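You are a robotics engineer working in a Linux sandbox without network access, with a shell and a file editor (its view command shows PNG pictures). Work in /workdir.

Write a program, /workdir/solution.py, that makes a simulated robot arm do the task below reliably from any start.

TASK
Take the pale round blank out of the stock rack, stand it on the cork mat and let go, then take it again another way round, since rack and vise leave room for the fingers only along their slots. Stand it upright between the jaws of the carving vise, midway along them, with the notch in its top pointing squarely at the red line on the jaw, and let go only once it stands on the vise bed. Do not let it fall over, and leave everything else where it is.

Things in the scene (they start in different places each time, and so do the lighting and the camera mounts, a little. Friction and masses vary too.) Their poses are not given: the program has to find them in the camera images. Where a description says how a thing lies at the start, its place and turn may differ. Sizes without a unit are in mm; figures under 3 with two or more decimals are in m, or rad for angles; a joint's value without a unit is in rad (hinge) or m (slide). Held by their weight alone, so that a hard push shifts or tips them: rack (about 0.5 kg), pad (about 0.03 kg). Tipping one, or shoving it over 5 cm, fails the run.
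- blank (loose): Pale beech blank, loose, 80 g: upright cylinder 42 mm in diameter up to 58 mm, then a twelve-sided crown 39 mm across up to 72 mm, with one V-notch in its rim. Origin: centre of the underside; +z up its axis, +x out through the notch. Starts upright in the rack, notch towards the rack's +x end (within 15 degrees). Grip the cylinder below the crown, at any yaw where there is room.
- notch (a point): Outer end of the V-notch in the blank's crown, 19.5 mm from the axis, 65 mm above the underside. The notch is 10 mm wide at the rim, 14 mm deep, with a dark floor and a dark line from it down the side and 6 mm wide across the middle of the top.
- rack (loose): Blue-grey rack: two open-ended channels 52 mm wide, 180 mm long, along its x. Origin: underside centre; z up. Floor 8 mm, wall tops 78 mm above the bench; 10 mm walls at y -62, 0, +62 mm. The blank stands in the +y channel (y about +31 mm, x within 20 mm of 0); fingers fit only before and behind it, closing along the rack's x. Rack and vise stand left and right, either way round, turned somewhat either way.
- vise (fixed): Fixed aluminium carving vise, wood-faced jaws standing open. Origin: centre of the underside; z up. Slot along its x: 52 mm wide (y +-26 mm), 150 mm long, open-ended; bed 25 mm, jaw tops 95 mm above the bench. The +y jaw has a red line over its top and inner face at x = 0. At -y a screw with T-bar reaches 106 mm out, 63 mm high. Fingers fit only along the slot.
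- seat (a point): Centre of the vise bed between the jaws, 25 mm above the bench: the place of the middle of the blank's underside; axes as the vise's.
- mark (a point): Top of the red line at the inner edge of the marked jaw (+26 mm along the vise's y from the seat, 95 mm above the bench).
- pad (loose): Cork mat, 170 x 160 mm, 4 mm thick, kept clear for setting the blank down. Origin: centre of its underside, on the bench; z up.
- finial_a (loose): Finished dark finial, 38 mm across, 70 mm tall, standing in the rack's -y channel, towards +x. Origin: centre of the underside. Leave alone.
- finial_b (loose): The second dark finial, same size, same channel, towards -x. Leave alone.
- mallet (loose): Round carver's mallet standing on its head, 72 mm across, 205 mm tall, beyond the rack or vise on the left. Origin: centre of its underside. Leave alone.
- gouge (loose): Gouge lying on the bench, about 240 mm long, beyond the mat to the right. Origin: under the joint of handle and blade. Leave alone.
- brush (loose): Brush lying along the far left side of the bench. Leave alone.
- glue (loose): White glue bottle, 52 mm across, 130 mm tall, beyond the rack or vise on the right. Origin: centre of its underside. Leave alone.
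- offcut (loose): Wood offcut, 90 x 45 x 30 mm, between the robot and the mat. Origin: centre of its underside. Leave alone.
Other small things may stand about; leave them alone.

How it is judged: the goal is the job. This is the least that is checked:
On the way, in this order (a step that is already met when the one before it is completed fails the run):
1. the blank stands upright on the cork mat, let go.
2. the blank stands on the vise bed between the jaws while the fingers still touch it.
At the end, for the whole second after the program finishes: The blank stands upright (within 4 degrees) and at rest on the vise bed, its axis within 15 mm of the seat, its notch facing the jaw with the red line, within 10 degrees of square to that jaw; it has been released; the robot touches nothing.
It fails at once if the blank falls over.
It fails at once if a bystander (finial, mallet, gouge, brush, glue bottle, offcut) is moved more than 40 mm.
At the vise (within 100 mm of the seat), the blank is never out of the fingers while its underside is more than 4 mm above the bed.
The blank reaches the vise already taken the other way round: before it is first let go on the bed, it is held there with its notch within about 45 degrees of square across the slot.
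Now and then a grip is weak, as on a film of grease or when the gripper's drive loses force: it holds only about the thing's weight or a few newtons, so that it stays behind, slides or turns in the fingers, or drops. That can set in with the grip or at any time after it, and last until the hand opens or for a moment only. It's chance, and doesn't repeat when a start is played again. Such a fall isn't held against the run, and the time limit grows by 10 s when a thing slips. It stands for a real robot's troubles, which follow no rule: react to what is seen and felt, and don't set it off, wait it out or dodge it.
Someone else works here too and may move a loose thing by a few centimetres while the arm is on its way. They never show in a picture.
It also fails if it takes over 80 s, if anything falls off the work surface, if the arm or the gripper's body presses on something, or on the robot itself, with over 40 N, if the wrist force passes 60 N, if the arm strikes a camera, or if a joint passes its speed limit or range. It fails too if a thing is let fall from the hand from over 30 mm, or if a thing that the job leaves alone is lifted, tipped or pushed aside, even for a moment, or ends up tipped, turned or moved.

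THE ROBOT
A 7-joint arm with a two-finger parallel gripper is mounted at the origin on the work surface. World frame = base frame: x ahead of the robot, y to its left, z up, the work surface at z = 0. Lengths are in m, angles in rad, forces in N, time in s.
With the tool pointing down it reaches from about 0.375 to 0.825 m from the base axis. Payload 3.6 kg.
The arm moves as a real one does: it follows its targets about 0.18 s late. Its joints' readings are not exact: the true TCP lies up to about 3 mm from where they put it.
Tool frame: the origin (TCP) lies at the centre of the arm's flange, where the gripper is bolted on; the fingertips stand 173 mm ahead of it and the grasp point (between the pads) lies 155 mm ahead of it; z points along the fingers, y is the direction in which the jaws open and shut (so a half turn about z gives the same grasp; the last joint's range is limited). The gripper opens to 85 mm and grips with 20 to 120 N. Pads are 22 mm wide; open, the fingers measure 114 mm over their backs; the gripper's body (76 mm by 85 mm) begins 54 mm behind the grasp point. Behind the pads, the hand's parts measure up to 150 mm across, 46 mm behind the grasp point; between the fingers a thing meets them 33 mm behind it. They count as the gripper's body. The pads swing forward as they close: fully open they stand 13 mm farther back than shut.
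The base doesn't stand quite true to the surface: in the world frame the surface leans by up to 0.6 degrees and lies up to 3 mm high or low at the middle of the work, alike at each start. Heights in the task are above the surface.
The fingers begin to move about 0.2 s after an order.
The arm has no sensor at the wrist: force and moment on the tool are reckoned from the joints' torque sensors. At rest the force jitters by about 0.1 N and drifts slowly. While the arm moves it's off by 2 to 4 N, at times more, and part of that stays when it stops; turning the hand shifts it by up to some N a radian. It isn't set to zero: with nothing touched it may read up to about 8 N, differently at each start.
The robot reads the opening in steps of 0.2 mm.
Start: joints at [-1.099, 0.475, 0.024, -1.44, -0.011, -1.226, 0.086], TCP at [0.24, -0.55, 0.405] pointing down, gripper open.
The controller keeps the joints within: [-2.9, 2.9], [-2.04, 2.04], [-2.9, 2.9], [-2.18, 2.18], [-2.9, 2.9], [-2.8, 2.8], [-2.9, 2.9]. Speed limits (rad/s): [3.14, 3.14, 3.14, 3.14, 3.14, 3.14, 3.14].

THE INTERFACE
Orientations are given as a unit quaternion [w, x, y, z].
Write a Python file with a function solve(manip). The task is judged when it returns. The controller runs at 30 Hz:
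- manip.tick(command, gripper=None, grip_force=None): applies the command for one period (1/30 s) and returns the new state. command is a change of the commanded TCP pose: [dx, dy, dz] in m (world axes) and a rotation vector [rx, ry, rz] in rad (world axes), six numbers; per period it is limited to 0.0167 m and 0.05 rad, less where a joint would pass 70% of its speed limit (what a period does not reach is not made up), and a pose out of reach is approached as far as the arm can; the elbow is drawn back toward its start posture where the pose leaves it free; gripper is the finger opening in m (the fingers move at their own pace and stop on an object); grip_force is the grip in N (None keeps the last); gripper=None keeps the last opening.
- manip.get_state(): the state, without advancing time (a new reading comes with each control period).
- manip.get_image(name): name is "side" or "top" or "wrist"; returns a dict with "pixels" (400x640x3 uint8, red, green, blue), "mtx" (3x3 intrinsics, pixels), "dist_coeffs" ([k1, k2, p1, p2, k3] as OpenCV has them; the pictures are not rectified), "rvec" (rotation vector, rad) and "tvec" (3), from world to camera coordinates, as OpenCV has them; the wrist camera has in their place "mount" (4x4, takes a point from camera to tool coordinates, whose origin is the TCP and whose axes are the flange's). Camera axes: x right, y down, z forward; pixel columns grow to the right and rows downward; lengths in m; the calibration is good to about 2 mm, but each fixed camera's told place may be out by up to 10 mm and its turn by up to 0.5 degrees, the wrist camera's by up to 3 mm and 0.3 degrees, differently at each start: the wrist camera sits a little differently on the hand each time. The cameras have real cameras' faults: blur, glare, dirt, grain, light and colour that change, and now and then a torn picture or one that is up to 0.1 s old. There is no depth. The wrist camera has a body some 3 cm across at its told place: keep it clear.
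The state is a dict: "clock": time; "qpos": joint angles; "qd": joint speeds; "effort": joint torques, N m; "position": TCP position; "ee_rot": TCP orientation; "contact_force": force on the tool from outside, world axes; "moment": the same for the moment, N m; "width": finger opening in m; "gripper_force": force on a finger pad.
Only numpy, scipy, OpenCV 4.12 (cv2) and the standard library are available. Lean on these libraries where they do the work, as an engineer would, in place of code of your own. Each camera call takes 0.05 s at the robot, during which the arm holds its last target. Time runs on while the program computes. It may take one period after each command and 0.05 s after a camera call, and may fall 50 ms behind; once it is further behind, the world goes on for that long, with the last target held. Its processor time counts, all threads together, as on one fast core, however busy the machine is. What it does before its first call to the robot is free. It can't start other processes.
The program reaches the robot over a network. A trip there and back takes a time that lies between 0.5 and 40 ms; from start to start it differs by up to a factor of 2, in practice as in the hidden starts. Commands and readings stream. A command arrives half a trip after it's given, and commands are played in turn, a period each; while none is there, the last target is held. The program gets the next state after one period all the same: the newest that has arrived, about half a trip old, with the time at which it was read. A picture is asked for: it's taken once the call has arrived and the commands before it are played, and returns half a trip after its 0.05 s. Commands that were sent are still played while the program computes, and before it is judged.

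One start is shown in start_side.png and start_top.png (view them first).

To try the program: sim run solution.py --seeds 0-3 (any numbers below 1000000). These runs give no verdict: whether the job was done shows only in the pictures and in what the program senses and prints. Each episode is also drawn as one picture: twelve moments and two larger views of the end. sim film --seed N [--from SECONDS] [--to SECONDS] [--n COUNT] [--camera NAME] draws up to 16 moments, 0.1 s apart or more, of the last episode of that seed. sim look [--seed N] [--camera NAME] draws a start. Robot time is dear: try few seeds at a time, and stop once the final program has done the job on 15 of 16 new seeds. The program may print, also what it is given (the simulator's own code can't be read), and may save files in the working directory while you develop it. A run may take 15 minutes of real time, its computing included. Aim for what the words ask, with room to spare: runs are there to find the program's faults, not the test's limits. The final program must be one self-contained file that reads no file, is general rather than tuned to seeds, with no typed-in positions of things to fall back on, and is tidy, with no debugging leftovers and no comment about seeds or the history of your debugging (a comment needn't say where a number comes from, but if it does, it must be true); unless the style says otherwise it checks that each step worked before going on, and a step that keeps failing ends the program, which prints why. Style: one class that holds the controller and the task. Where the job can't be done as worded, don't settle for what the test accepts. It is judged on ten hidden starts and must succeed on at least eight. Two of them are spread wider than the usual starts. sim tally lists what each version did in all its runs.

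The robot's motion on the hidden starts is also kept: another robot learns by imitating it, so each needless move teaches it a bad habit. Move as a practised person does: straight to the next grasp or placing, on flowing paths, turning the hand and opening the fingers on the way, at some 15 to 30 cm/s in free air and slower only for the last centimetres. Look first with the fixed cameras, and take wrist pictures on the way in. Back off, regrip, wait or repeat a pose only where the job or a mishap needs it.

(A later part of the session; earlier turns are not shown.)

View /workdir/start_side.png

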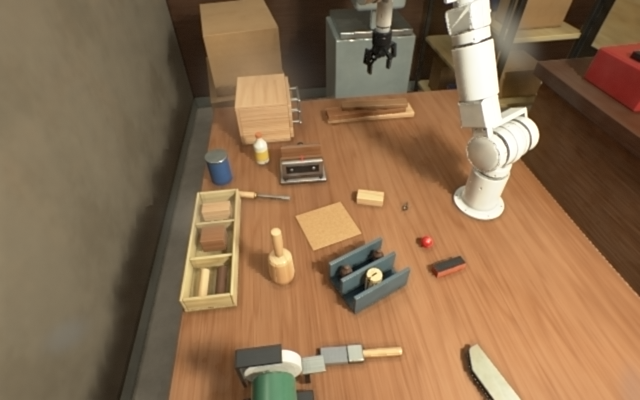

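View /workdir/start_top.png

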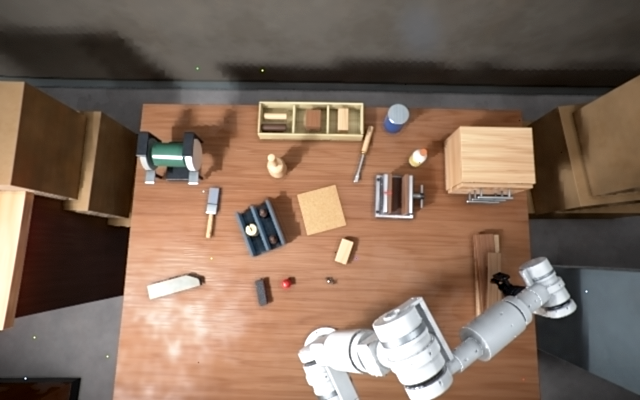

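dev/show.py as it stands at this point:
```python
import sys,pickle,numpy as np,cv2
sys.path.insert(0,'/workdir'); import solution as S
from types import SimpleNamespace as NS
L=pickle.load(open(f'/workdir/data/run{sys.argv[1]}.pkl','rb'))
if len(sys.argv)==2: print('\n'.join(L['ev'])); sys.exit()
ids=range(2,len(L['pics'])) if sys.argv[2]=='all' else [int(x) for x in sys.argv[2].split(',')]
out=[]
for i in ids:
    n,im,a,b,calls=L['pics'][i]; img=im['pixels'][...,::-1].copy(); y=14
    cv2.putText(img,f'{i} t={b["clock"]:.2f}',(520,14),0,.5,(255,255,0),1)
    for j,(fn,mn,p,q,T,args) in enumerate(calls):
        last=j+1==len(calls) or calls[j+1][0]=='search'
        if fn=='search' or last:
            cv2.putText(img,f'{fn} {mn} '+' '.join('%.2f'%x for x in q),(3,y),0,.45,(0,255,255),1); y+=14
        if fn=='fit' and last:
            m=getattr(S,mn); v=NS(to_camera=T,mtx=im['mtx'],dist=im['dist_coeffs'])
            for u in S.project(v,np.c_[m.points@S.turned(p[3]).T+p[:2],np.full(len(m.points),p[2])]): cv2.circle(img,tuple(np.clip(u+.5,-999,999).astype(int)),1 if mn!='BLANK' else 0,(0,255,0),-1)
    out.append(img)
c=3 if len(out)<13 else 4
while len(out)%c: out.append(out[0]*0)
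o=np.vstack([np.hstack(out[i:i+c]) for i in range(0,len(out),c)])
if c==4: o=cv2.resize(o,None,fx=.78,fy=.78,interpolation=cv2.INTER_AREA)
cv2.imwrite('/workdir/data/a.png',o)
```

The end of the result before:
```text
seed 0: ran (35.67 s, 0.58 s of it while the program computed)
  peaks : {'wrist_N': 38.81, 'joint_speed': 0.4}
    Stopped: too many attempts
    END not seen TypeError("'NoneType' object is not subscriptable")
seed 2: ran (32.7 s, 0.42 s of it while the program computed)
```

```bash
cd /workdir; cat data/out.txt; ls data/*.pkl | grep -v cap; python3 dev/show.py 0; python3 dev/plot.py 0; python3 dev/show.py 0 2,3,4,5,6,7,8,9,10,11,12,13
```

View /workdir/data/b.png

View /workdir/data/a.png

```text
seed 0: ran (35.67 s, 0.58 s of it while the program computed)
  peaks (forces smoothed over 0.04 s; joint_speed as a share of its limit): {'wrist_N': 38.81, 'joint_speed': 0.4}
  printed:
    Stopped: too many attempts
    END not seen TypeError("'NoneType' object is not subscriptable")
    key 2468562
seed 2: ran (32.7 s, 0.42 s of it while the program computed)
  peaks (forces smoothed over 0.04 s; joint_speed as a share of its limit): {'wrist_N': 23.92, 'joint_speed': 0.59}; upsets: ['pad was moved 19 mm at 2.6 s']
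  printed:
    Stopped: too many attempts
    END not seen TypeError("'NoneType' object is not subscriptable")
    key 1238667
seed 3: ran (17.52 s, 0.34 s of it while the program computed)
  peaks (forces smoothed over 0.04 s; joint_speed as a share of its limit): {'wrist_N': 18.96, 'joint_speed': 0.42}; upsets: ['pad was moved 25 mm at 2.5 s']
  printed:
    END blank in vise frame [5.1 1.9 5.4 90.4]
    key 2860371
seed 4: ran (16.84 s, 0.36 s of it while the program computed)
  peaks (forces smoothed over 0.04 s; joint_speed as a share of its limit): {'wrist_N': 22.94, 'joint_speed': 0.39}
  printed:
    END blank in vise frame [-2.0 -2.6 -12.9 89.8]
    key 3477852
seed 0 drawn, picture: /workdir/pics/film_34_0.png
seed 2 drawn, picture: /workdir/pics/film_34_2.png
seed 3 drawn, picture: /workdir/pics/film_34_3.png
seed 4 drawn, picture: /workdir/pics/film_34_4.png
4 run
data/ex1.pkl
data/id153.pkl
data/id464.pkl
data/run0.pkl
data/run1.pkl
data/run2.pkl
data/run3.pkl
data/run4.pkl
  0.36 < survey None pic1 195ms hand [244.2 -548.6 249.3 -66.1] blank [635.3 -276.5 80.0 0.0] held None rack [613.3 -308.5 78.0 0.0] vise [472.0 258.0 95.0 -30.0] mat [490.0 8.0 4.0 4.5]
  0.36 > take
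  2.14 < watch_blank False pic2 44ms hand [547.3 -337.1 198.1 -88.9] blank [635.3 -276.5 80.0 0.0] held None rack [613.3 -308.5 78.0 0.0]
  2.49 < watch_blank False pic3 41ms hand [597.1 -304.8 186.8 -90.8] blank [635.3 -276.5 80.0 0.0] held None rack [613.3 -308.5 78.0 0.0]
  2.90 < watch_blank False pic4 61ms hand [628.1 -280.7 147.8 -90.2] blank [631.6 -276.4 88.3 12.7] held None rack [615.3 -306.7 80.2 0.6]
  3.25 < watch_blank True pic5 16ms hand [632.3 -276.6 115.6 -90.3] blank [632.2 -275.3 84.6 11.9] held None rack [615.3 -306.7 80.2 0.6]
  3.72 < approach True hand [631.3 -276.3 78.3 -90.4] w 71.9
  4.18 < close True hand [631.5 -276.7 61.5 -90.3] w 40.6
  4.18 < take True hand [631.5 -276.7 61.5 -90.3] w 40.6
  4.18 > stand_on_mat
  5.77 < watch_mat True pic6 33ms hand [539.3 -89.8 170.8 -67.0] blank [632.2 -275.3 84.6 11.9] held [-1.3 -0.5 21.8 101.8] mat [490.0 8.0 4.0 4.5]
  6.11 < watch_mat True pic7 33ms hand [510.9 -37.4 159.4 -64.9] blank [632.2 -275.3 84.6 11.9] held [-1.6 -0.6 21.3 101.7] mat [491.9 2.4 4.0 4.2]
  6.46 < watch_mat True pic8 36ms hand [497.7 -3.7 116.7 -64.3] blank [632.2 -275.3 84.6 11.9] held [-1.9 -0.7 20.9 101.8] mat [491.3 2.1 4.0 4.2]
  6.81 < watch_mat True pic9 36ms hand [493.6 0.9 72.8 -64.4] blank [632.2 -275.3 84.6 11.9] held [-1.5 -0.7 21.3 101.7] mat [491.2 1.6 4.0 4.1]
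  6.81 < approach True hand [493.6 0.9 72.8 -64.4] w 41.1
  7.58 < touch_down True hand [492.9 0.9 52.6 -64.4] w 40.9
  7.94 < release None hand [492.0 1.0 51.6 -64.4] w 54.1
  7.94 < stand_on_mat None hand [492.0 1.0 51.6 -64.4] w 54.1
  7.94 > take
  8.98 < watch_blank False pic10 17ms hand [491.8 -2.5 47.8 -124.2] blank [491.6 2.0 73.9 37.2] held None
  9.33 < watch_blank False pic11 38ms hand [492.0 -0.3 47.9 -139.9] blank [491.6 2.0 73.9 37.2] held None
  9.68 < watch_blank False pic12 41ms hand [492.4 1.6 47.4 -143.0] blank [491.6 2.0 73.9 37.2] held None
 10.03 < watch_blank False pic13 43ms hand [493.8 1.2 48.3 -143.1] blank [491.6 2.0 73.9 37.2] held None
 10.38 < watch_blank False pic14 41ms hand [493.0 1.0 48.6 -143.1] blank [491.6 2.0 73.9 37.2] held None
 10.73 < watch_blank False pic15 40ms hand [492.8 1.1 48.7 -143.1] blank [491.6 2.0 73.9 37.2] held None
 11.08 < watch_blank False pic16 40ms hand [493.0 1.2 48.9 -142.8] blank [491.6 2.0 73.9 37.2] held None
 11.43 < watch_blank False pic17 40ms hand [493.0 1.2 48.9 -142.8] blank [491.6 2.0 73.9 37.2] held None
 11.78 < watch_blank False pic18 42ms hand [493.0 1.2 48.9 -142.8] blank [494.8 3.6 76.9 215.8] held None
 14.10 < watch_blank False pic19 16ms hand [493.2 -3.8 49.0 18.4] blank [494.8 3.6 76.9 215.8] held None
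 14.45 < watch_blank False pic20 39ms hand [493.1 -4.7 49.0 32.7] blank [494.8 3.6 76.9 215.8] held None
 14.80 < watch_blank False pic21 37ms hand [491.5 -1.5 49.1 35.6] blank [494.8 3.6 76.9 215.8] held None
 15.15 < watch_blank False pic22 39ms hand [493.3 2.0 50.3 35.9] blank [494.8 3.6 76.9 215.8] held None
 15.50 < watch_blank False pic23 40ms hand [493.0 1.5 49.1 35.9] blank [494.8 3.6 76.9 215.8] held None
 15.50 < approach False hand [493.0 1.5 49.1 35.9] w 71.9
 15.50 < take False hand [493.0 1.5 49.1 35.9] w 71.9
 15.50 > take
 15.58 < watch_blank False pic24 38ms hand [493.0 1.4 49.0 35.8] blank [494.8 3.6 76.9 215.8] held None
 15.93 < watch_blank False pic25 41ms hand [493.0 0.9 48.9 35.8] blank [494.8 3.6 76.9 215.8] held None
 16.28 < watch_blank False pic26 42ms hand [493.2 1.2 48.9 35.8] blank [494.8 3.6 76.9 215.8] held None
 16.63 < watch_blank False pic27 40ms hand [493.6 2.9 48.9 36.0] blank [494.8 3.6 76.9 215.8] held None
 16.98 < watch_blank False pic28 42ms hand [493.5 1.3 48.9 35.8] blank [494.8 3.6 76.9 215.8] held None
 17.32 < watch_blank False pic29 44ms hand [493.0 0.7 49.0 35.8] blank [494.8 3.6 76.9 215.8] held None
 17.73 < watch_blank False pic30 48ms hand [492.8 0.6 49.0 35.7] blank [494.8 3.6 76.9 215.8] held None
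 18.07 < watch_blank False pic31 41ms hand [492.8 0.6 49.0 35.7] blank [494.8 3.6 76.9 215.8] held None
 18.42 < watch_blank False pic32 45ms hand [492.9 0.7 49.0 35.8] blank [494.8 3.6 76.9 215.8] held None
 18.77 < watch_blank False pic33 38ms hand [493.1 1.1 48.9 35.8] blank [494.8 3.6 76.9 215.8] held None
 19.12 < watch_blank False pic34 38ms hand [493.1 1.1 49.0 35.8] blank [494.8 3.6 76.9 215.8] held None
 19.46 < watch_blank False pic35 41ms hand [493.1 1.1 48.9 35.8] blank [494.8 3.6 76.9 215.8] held None
 19.81 < watch_blank False pic36 39ms hand [493.1 1.2 49.0 35.8] blank [494.8 3.6 76.9 215.8] held None
 20.16 < watch_blank False pic37 40ms hand [493.1 1.2 49.0 35.8] blank [494.8 3.6 76.9 215.8] held None
 20.16 < approach False hand [493.1 1.2 49.0 35.8] w 71.9
 20.16 < take False hand [493.1 1.2 49.0 35.8] w 71.9
 20.16 > take
 20.23 < watch_blank False pic38 38ms hand [493.1 1.2 48.9 35.8] blank [494.8 3.6 76.9 215.8] held None
 20.58 < watch_blank False pic39 40ms hand [493.1 1.1 48.9 35.8] blank [494.8 3.6 76.9 215.8] held None
 20.93 < watch_blank False pic40 38ms hand [493.1 1.2 49.0 35.8] blank [494.8 3.6 76.9 215.8] held None
 21.28 < watch_blank False pic41 40ms hand [493.1 1.2 49.0 35.8] blank [494.8 3.6 76.9 215.8] held None
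 21.63 < watch_blank False pic42 37ms hand [493.1 1.2 49.0 35.8] blank [494.8 3.6 76.9 215.8] held None
 21.98 < watch_blank False pic43 42ms hand [493.1 1.2 49.0 35.8] blank [494.8 3.6 76.9 215.8] held None
 22.33 < watch_blank False pic44 40ms hand [493.1 1.1 48.9 35.8] blank [494.8 3.6 76.9 215.8] held None
 22.68 < watch_blank False pic45 41ms hand [493.1 1.1 49.0 35.8] blank [494.8 3.6 76.9 215.8] held None
 23.03 < watch_blank False pic46 40ms hand [493.1 1.1 49.0 35.8] blank [494.8 3.6 76.9 215.8] held None
 23.38 < watch_blank False pic47 42ms hand [493.1 1.2 48.9 35.8] blank [494.8 3.6 76.9 215.8] held None
 23.73 < watch_blank False pic48 39ms hand [493.1 1.2 49.0 35.8] blank [494.8 3.6 76.9 215.8] held None
 24.08 < watch_blank False pic49 37ms hand [493.1 1.2 49.0 35.8] blank [494.8 3.6 76.9 215.8] held None
 24.43 < watch_blank False pic50 42ms hand [493.1 1.2 48.9 35.8] blank [494.8 3.6 76.9 215.8] held None
 24.78 < watch_blank False pic51 40ms hand [493.1 1.2 49.0 35.8] blank [494.8 3.6 76.9 215.8] held None
 24.78 < approach False hand [493.1 1.2 49.0 35.8] w 71.9
 24.78 < take False hand [493.1 1.2 49.0 35.8] w 71.9
 24.78 > take
 24.87 < watch_blank False pic52 40ms hand [493.1 1.2 48.9 35.8] blank [494.8 3.6 76.9 215.8] held None
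 25.22 < watch_blank False pic53 42ms hand [493.1 1.2 48.9 35.8] blank [494.8 3.6 76.9 215.8] held None
 25.61 < watch_blank False pic54 50ms hand [493.1 1.2 48.9 35.8] blank [494.8 3.6 76.9 215.8] held None
 26.01 < watch_blank False pic55 47ms hand [493.1 1.2 48.9 35.8] blank [494.8 3.6 76.9 215.8] held None
 26.41 < watch_blank False pic56 49ms hand [493.1 1.2 48.9 35.8] blank [494.8 3.6 76.9 215.8] held None
 26.75 < watch_blank False pic57 45ms hand [493.1 1.2 49.0 35.8] blank [494.8 3.6 76.9 215.8] held None
 27.10 < watch_blank False pic58 49ms hand [493.1 1.2 48.9 35.8] blank [494.8 3.6 76.9 215.8] held None
 27.45 < watch_blank False pic59 46ms hand [493.1 1.2 48.9 35.8] blank [494.8 3.6 76.9 215.8] held None
 27.79 < watch_blank False pic60 43ms hand [493.1 1.2 49.0 35.8] blank [494.8 3.6 76.9 215.8] held None
 28.14 < watch_blank False pic61 47ms hand [493.1 1.2 48.9 35.8] blank [494.8 3.6 76.9 215.8] held None
 28.49 < watch_blank False pic62 42ms hand [493.1 1.2 49.0 35.8] blank [494.8 3.6 76.9 215.8] held None
 28.83 < watch_blank False pic63 44ms hand [493.1 1.2 48.9 35.8] blank [494.8 3.6 76.9 215.8] held None
 29.18 < watch_blank False pic64 43ms hand [493.1 1.2 49.0 35.8] blank [494.8 3.6 76.9 215.8] held None
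 29.53 < watch_blank False pic65 38ms hand [493.1 1.2 48.9 35.8] blank [494.8 3.6 76.9 215.8] held None
 29.53 < approach False hand [493.1 1.2 48.9 35.8] w 71.9
 29.53 < take False hand [493.1 1.2 48.9 35.8] w 71.9
 29.53 > take
 29.62 < watch_blank False pic66 41ms hand [493.1 1.2 48.9 35.8] blank [494.8 3.6 76.9 215.8] held None
 29.97 < watch_blank False pic67 35ms hand [493.1 1.2 48.9 35.8] blank [494.8 3.6 76.9 215.8] held None
 30.32 < watch_blank False pic68 42ms hand [493.1 1.2 48.9 35.8] blank [494.8 3.6 76.9 215.8] held None
 30.67 < watch_blank False pic69 38ms hand [493.1 1.2 48.9 35.8] blank [494.8 3.6 76.9 215.8] held None
 31.02 < watch_blank False pic70 39ms hand [493.1 1.2 48.9 35.8] blank [494.8 3.6 76.9 215.8] held None
 31.37 < watch_blank False pic71 41ms hand [493.1 1.2 48.9 35.8] blank [494.8 3.6 76.9 215.8] held None
 31.72 < watch_blank False pic72 42ms hand [493.1 1.2 48.9 35.8] blank [494.8 3.6 76.9 215.8] held None
 32.07 < watch_blank False pic73 40ms hand [493.1 1.2 48.9 35.8] blank [494.8 3.6 76.9 215.8] held None
 32.42 < watch_blank False pic74 42ms hand [493.1 1.2 48.9 35.8] blank [494.8 3.6 76.9 215.8] held None
 32.77 < watch_blank False pic75 39ms hand [493.1 1.2 48.9 35.8] blank [494.8 3.6 76.9 215.8] held None
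 33.12 < watch_blank False pic76 39ms hand [493.1 1.2 48.9 35.8] blank [494.8 3.6 76.9 215.8] held None
 33.47 < watch_blank False pic77 37ms hand [493.1 1.2 49.0 35.8] blank [494.8 3.6 76.9 215.8] held None
 33.82 < watch_blank False pic78 39ms hand [493.2 1.2 49.0 35.8] blank [494.8 3.6 76.9 215.8] held None
 34.17 < watch_blank False pic79 35ms hand [493.1 1.2 49.0 35.8] blank [494.8 3.6 76.9 215.8] held None
 34.17 < approach False hand [493.1 1.2 49.0 35.8] w 71.9
 34.17 < take False hand [493.1 1.2 49.0 35.8] w 71.9
 34.17 end
```

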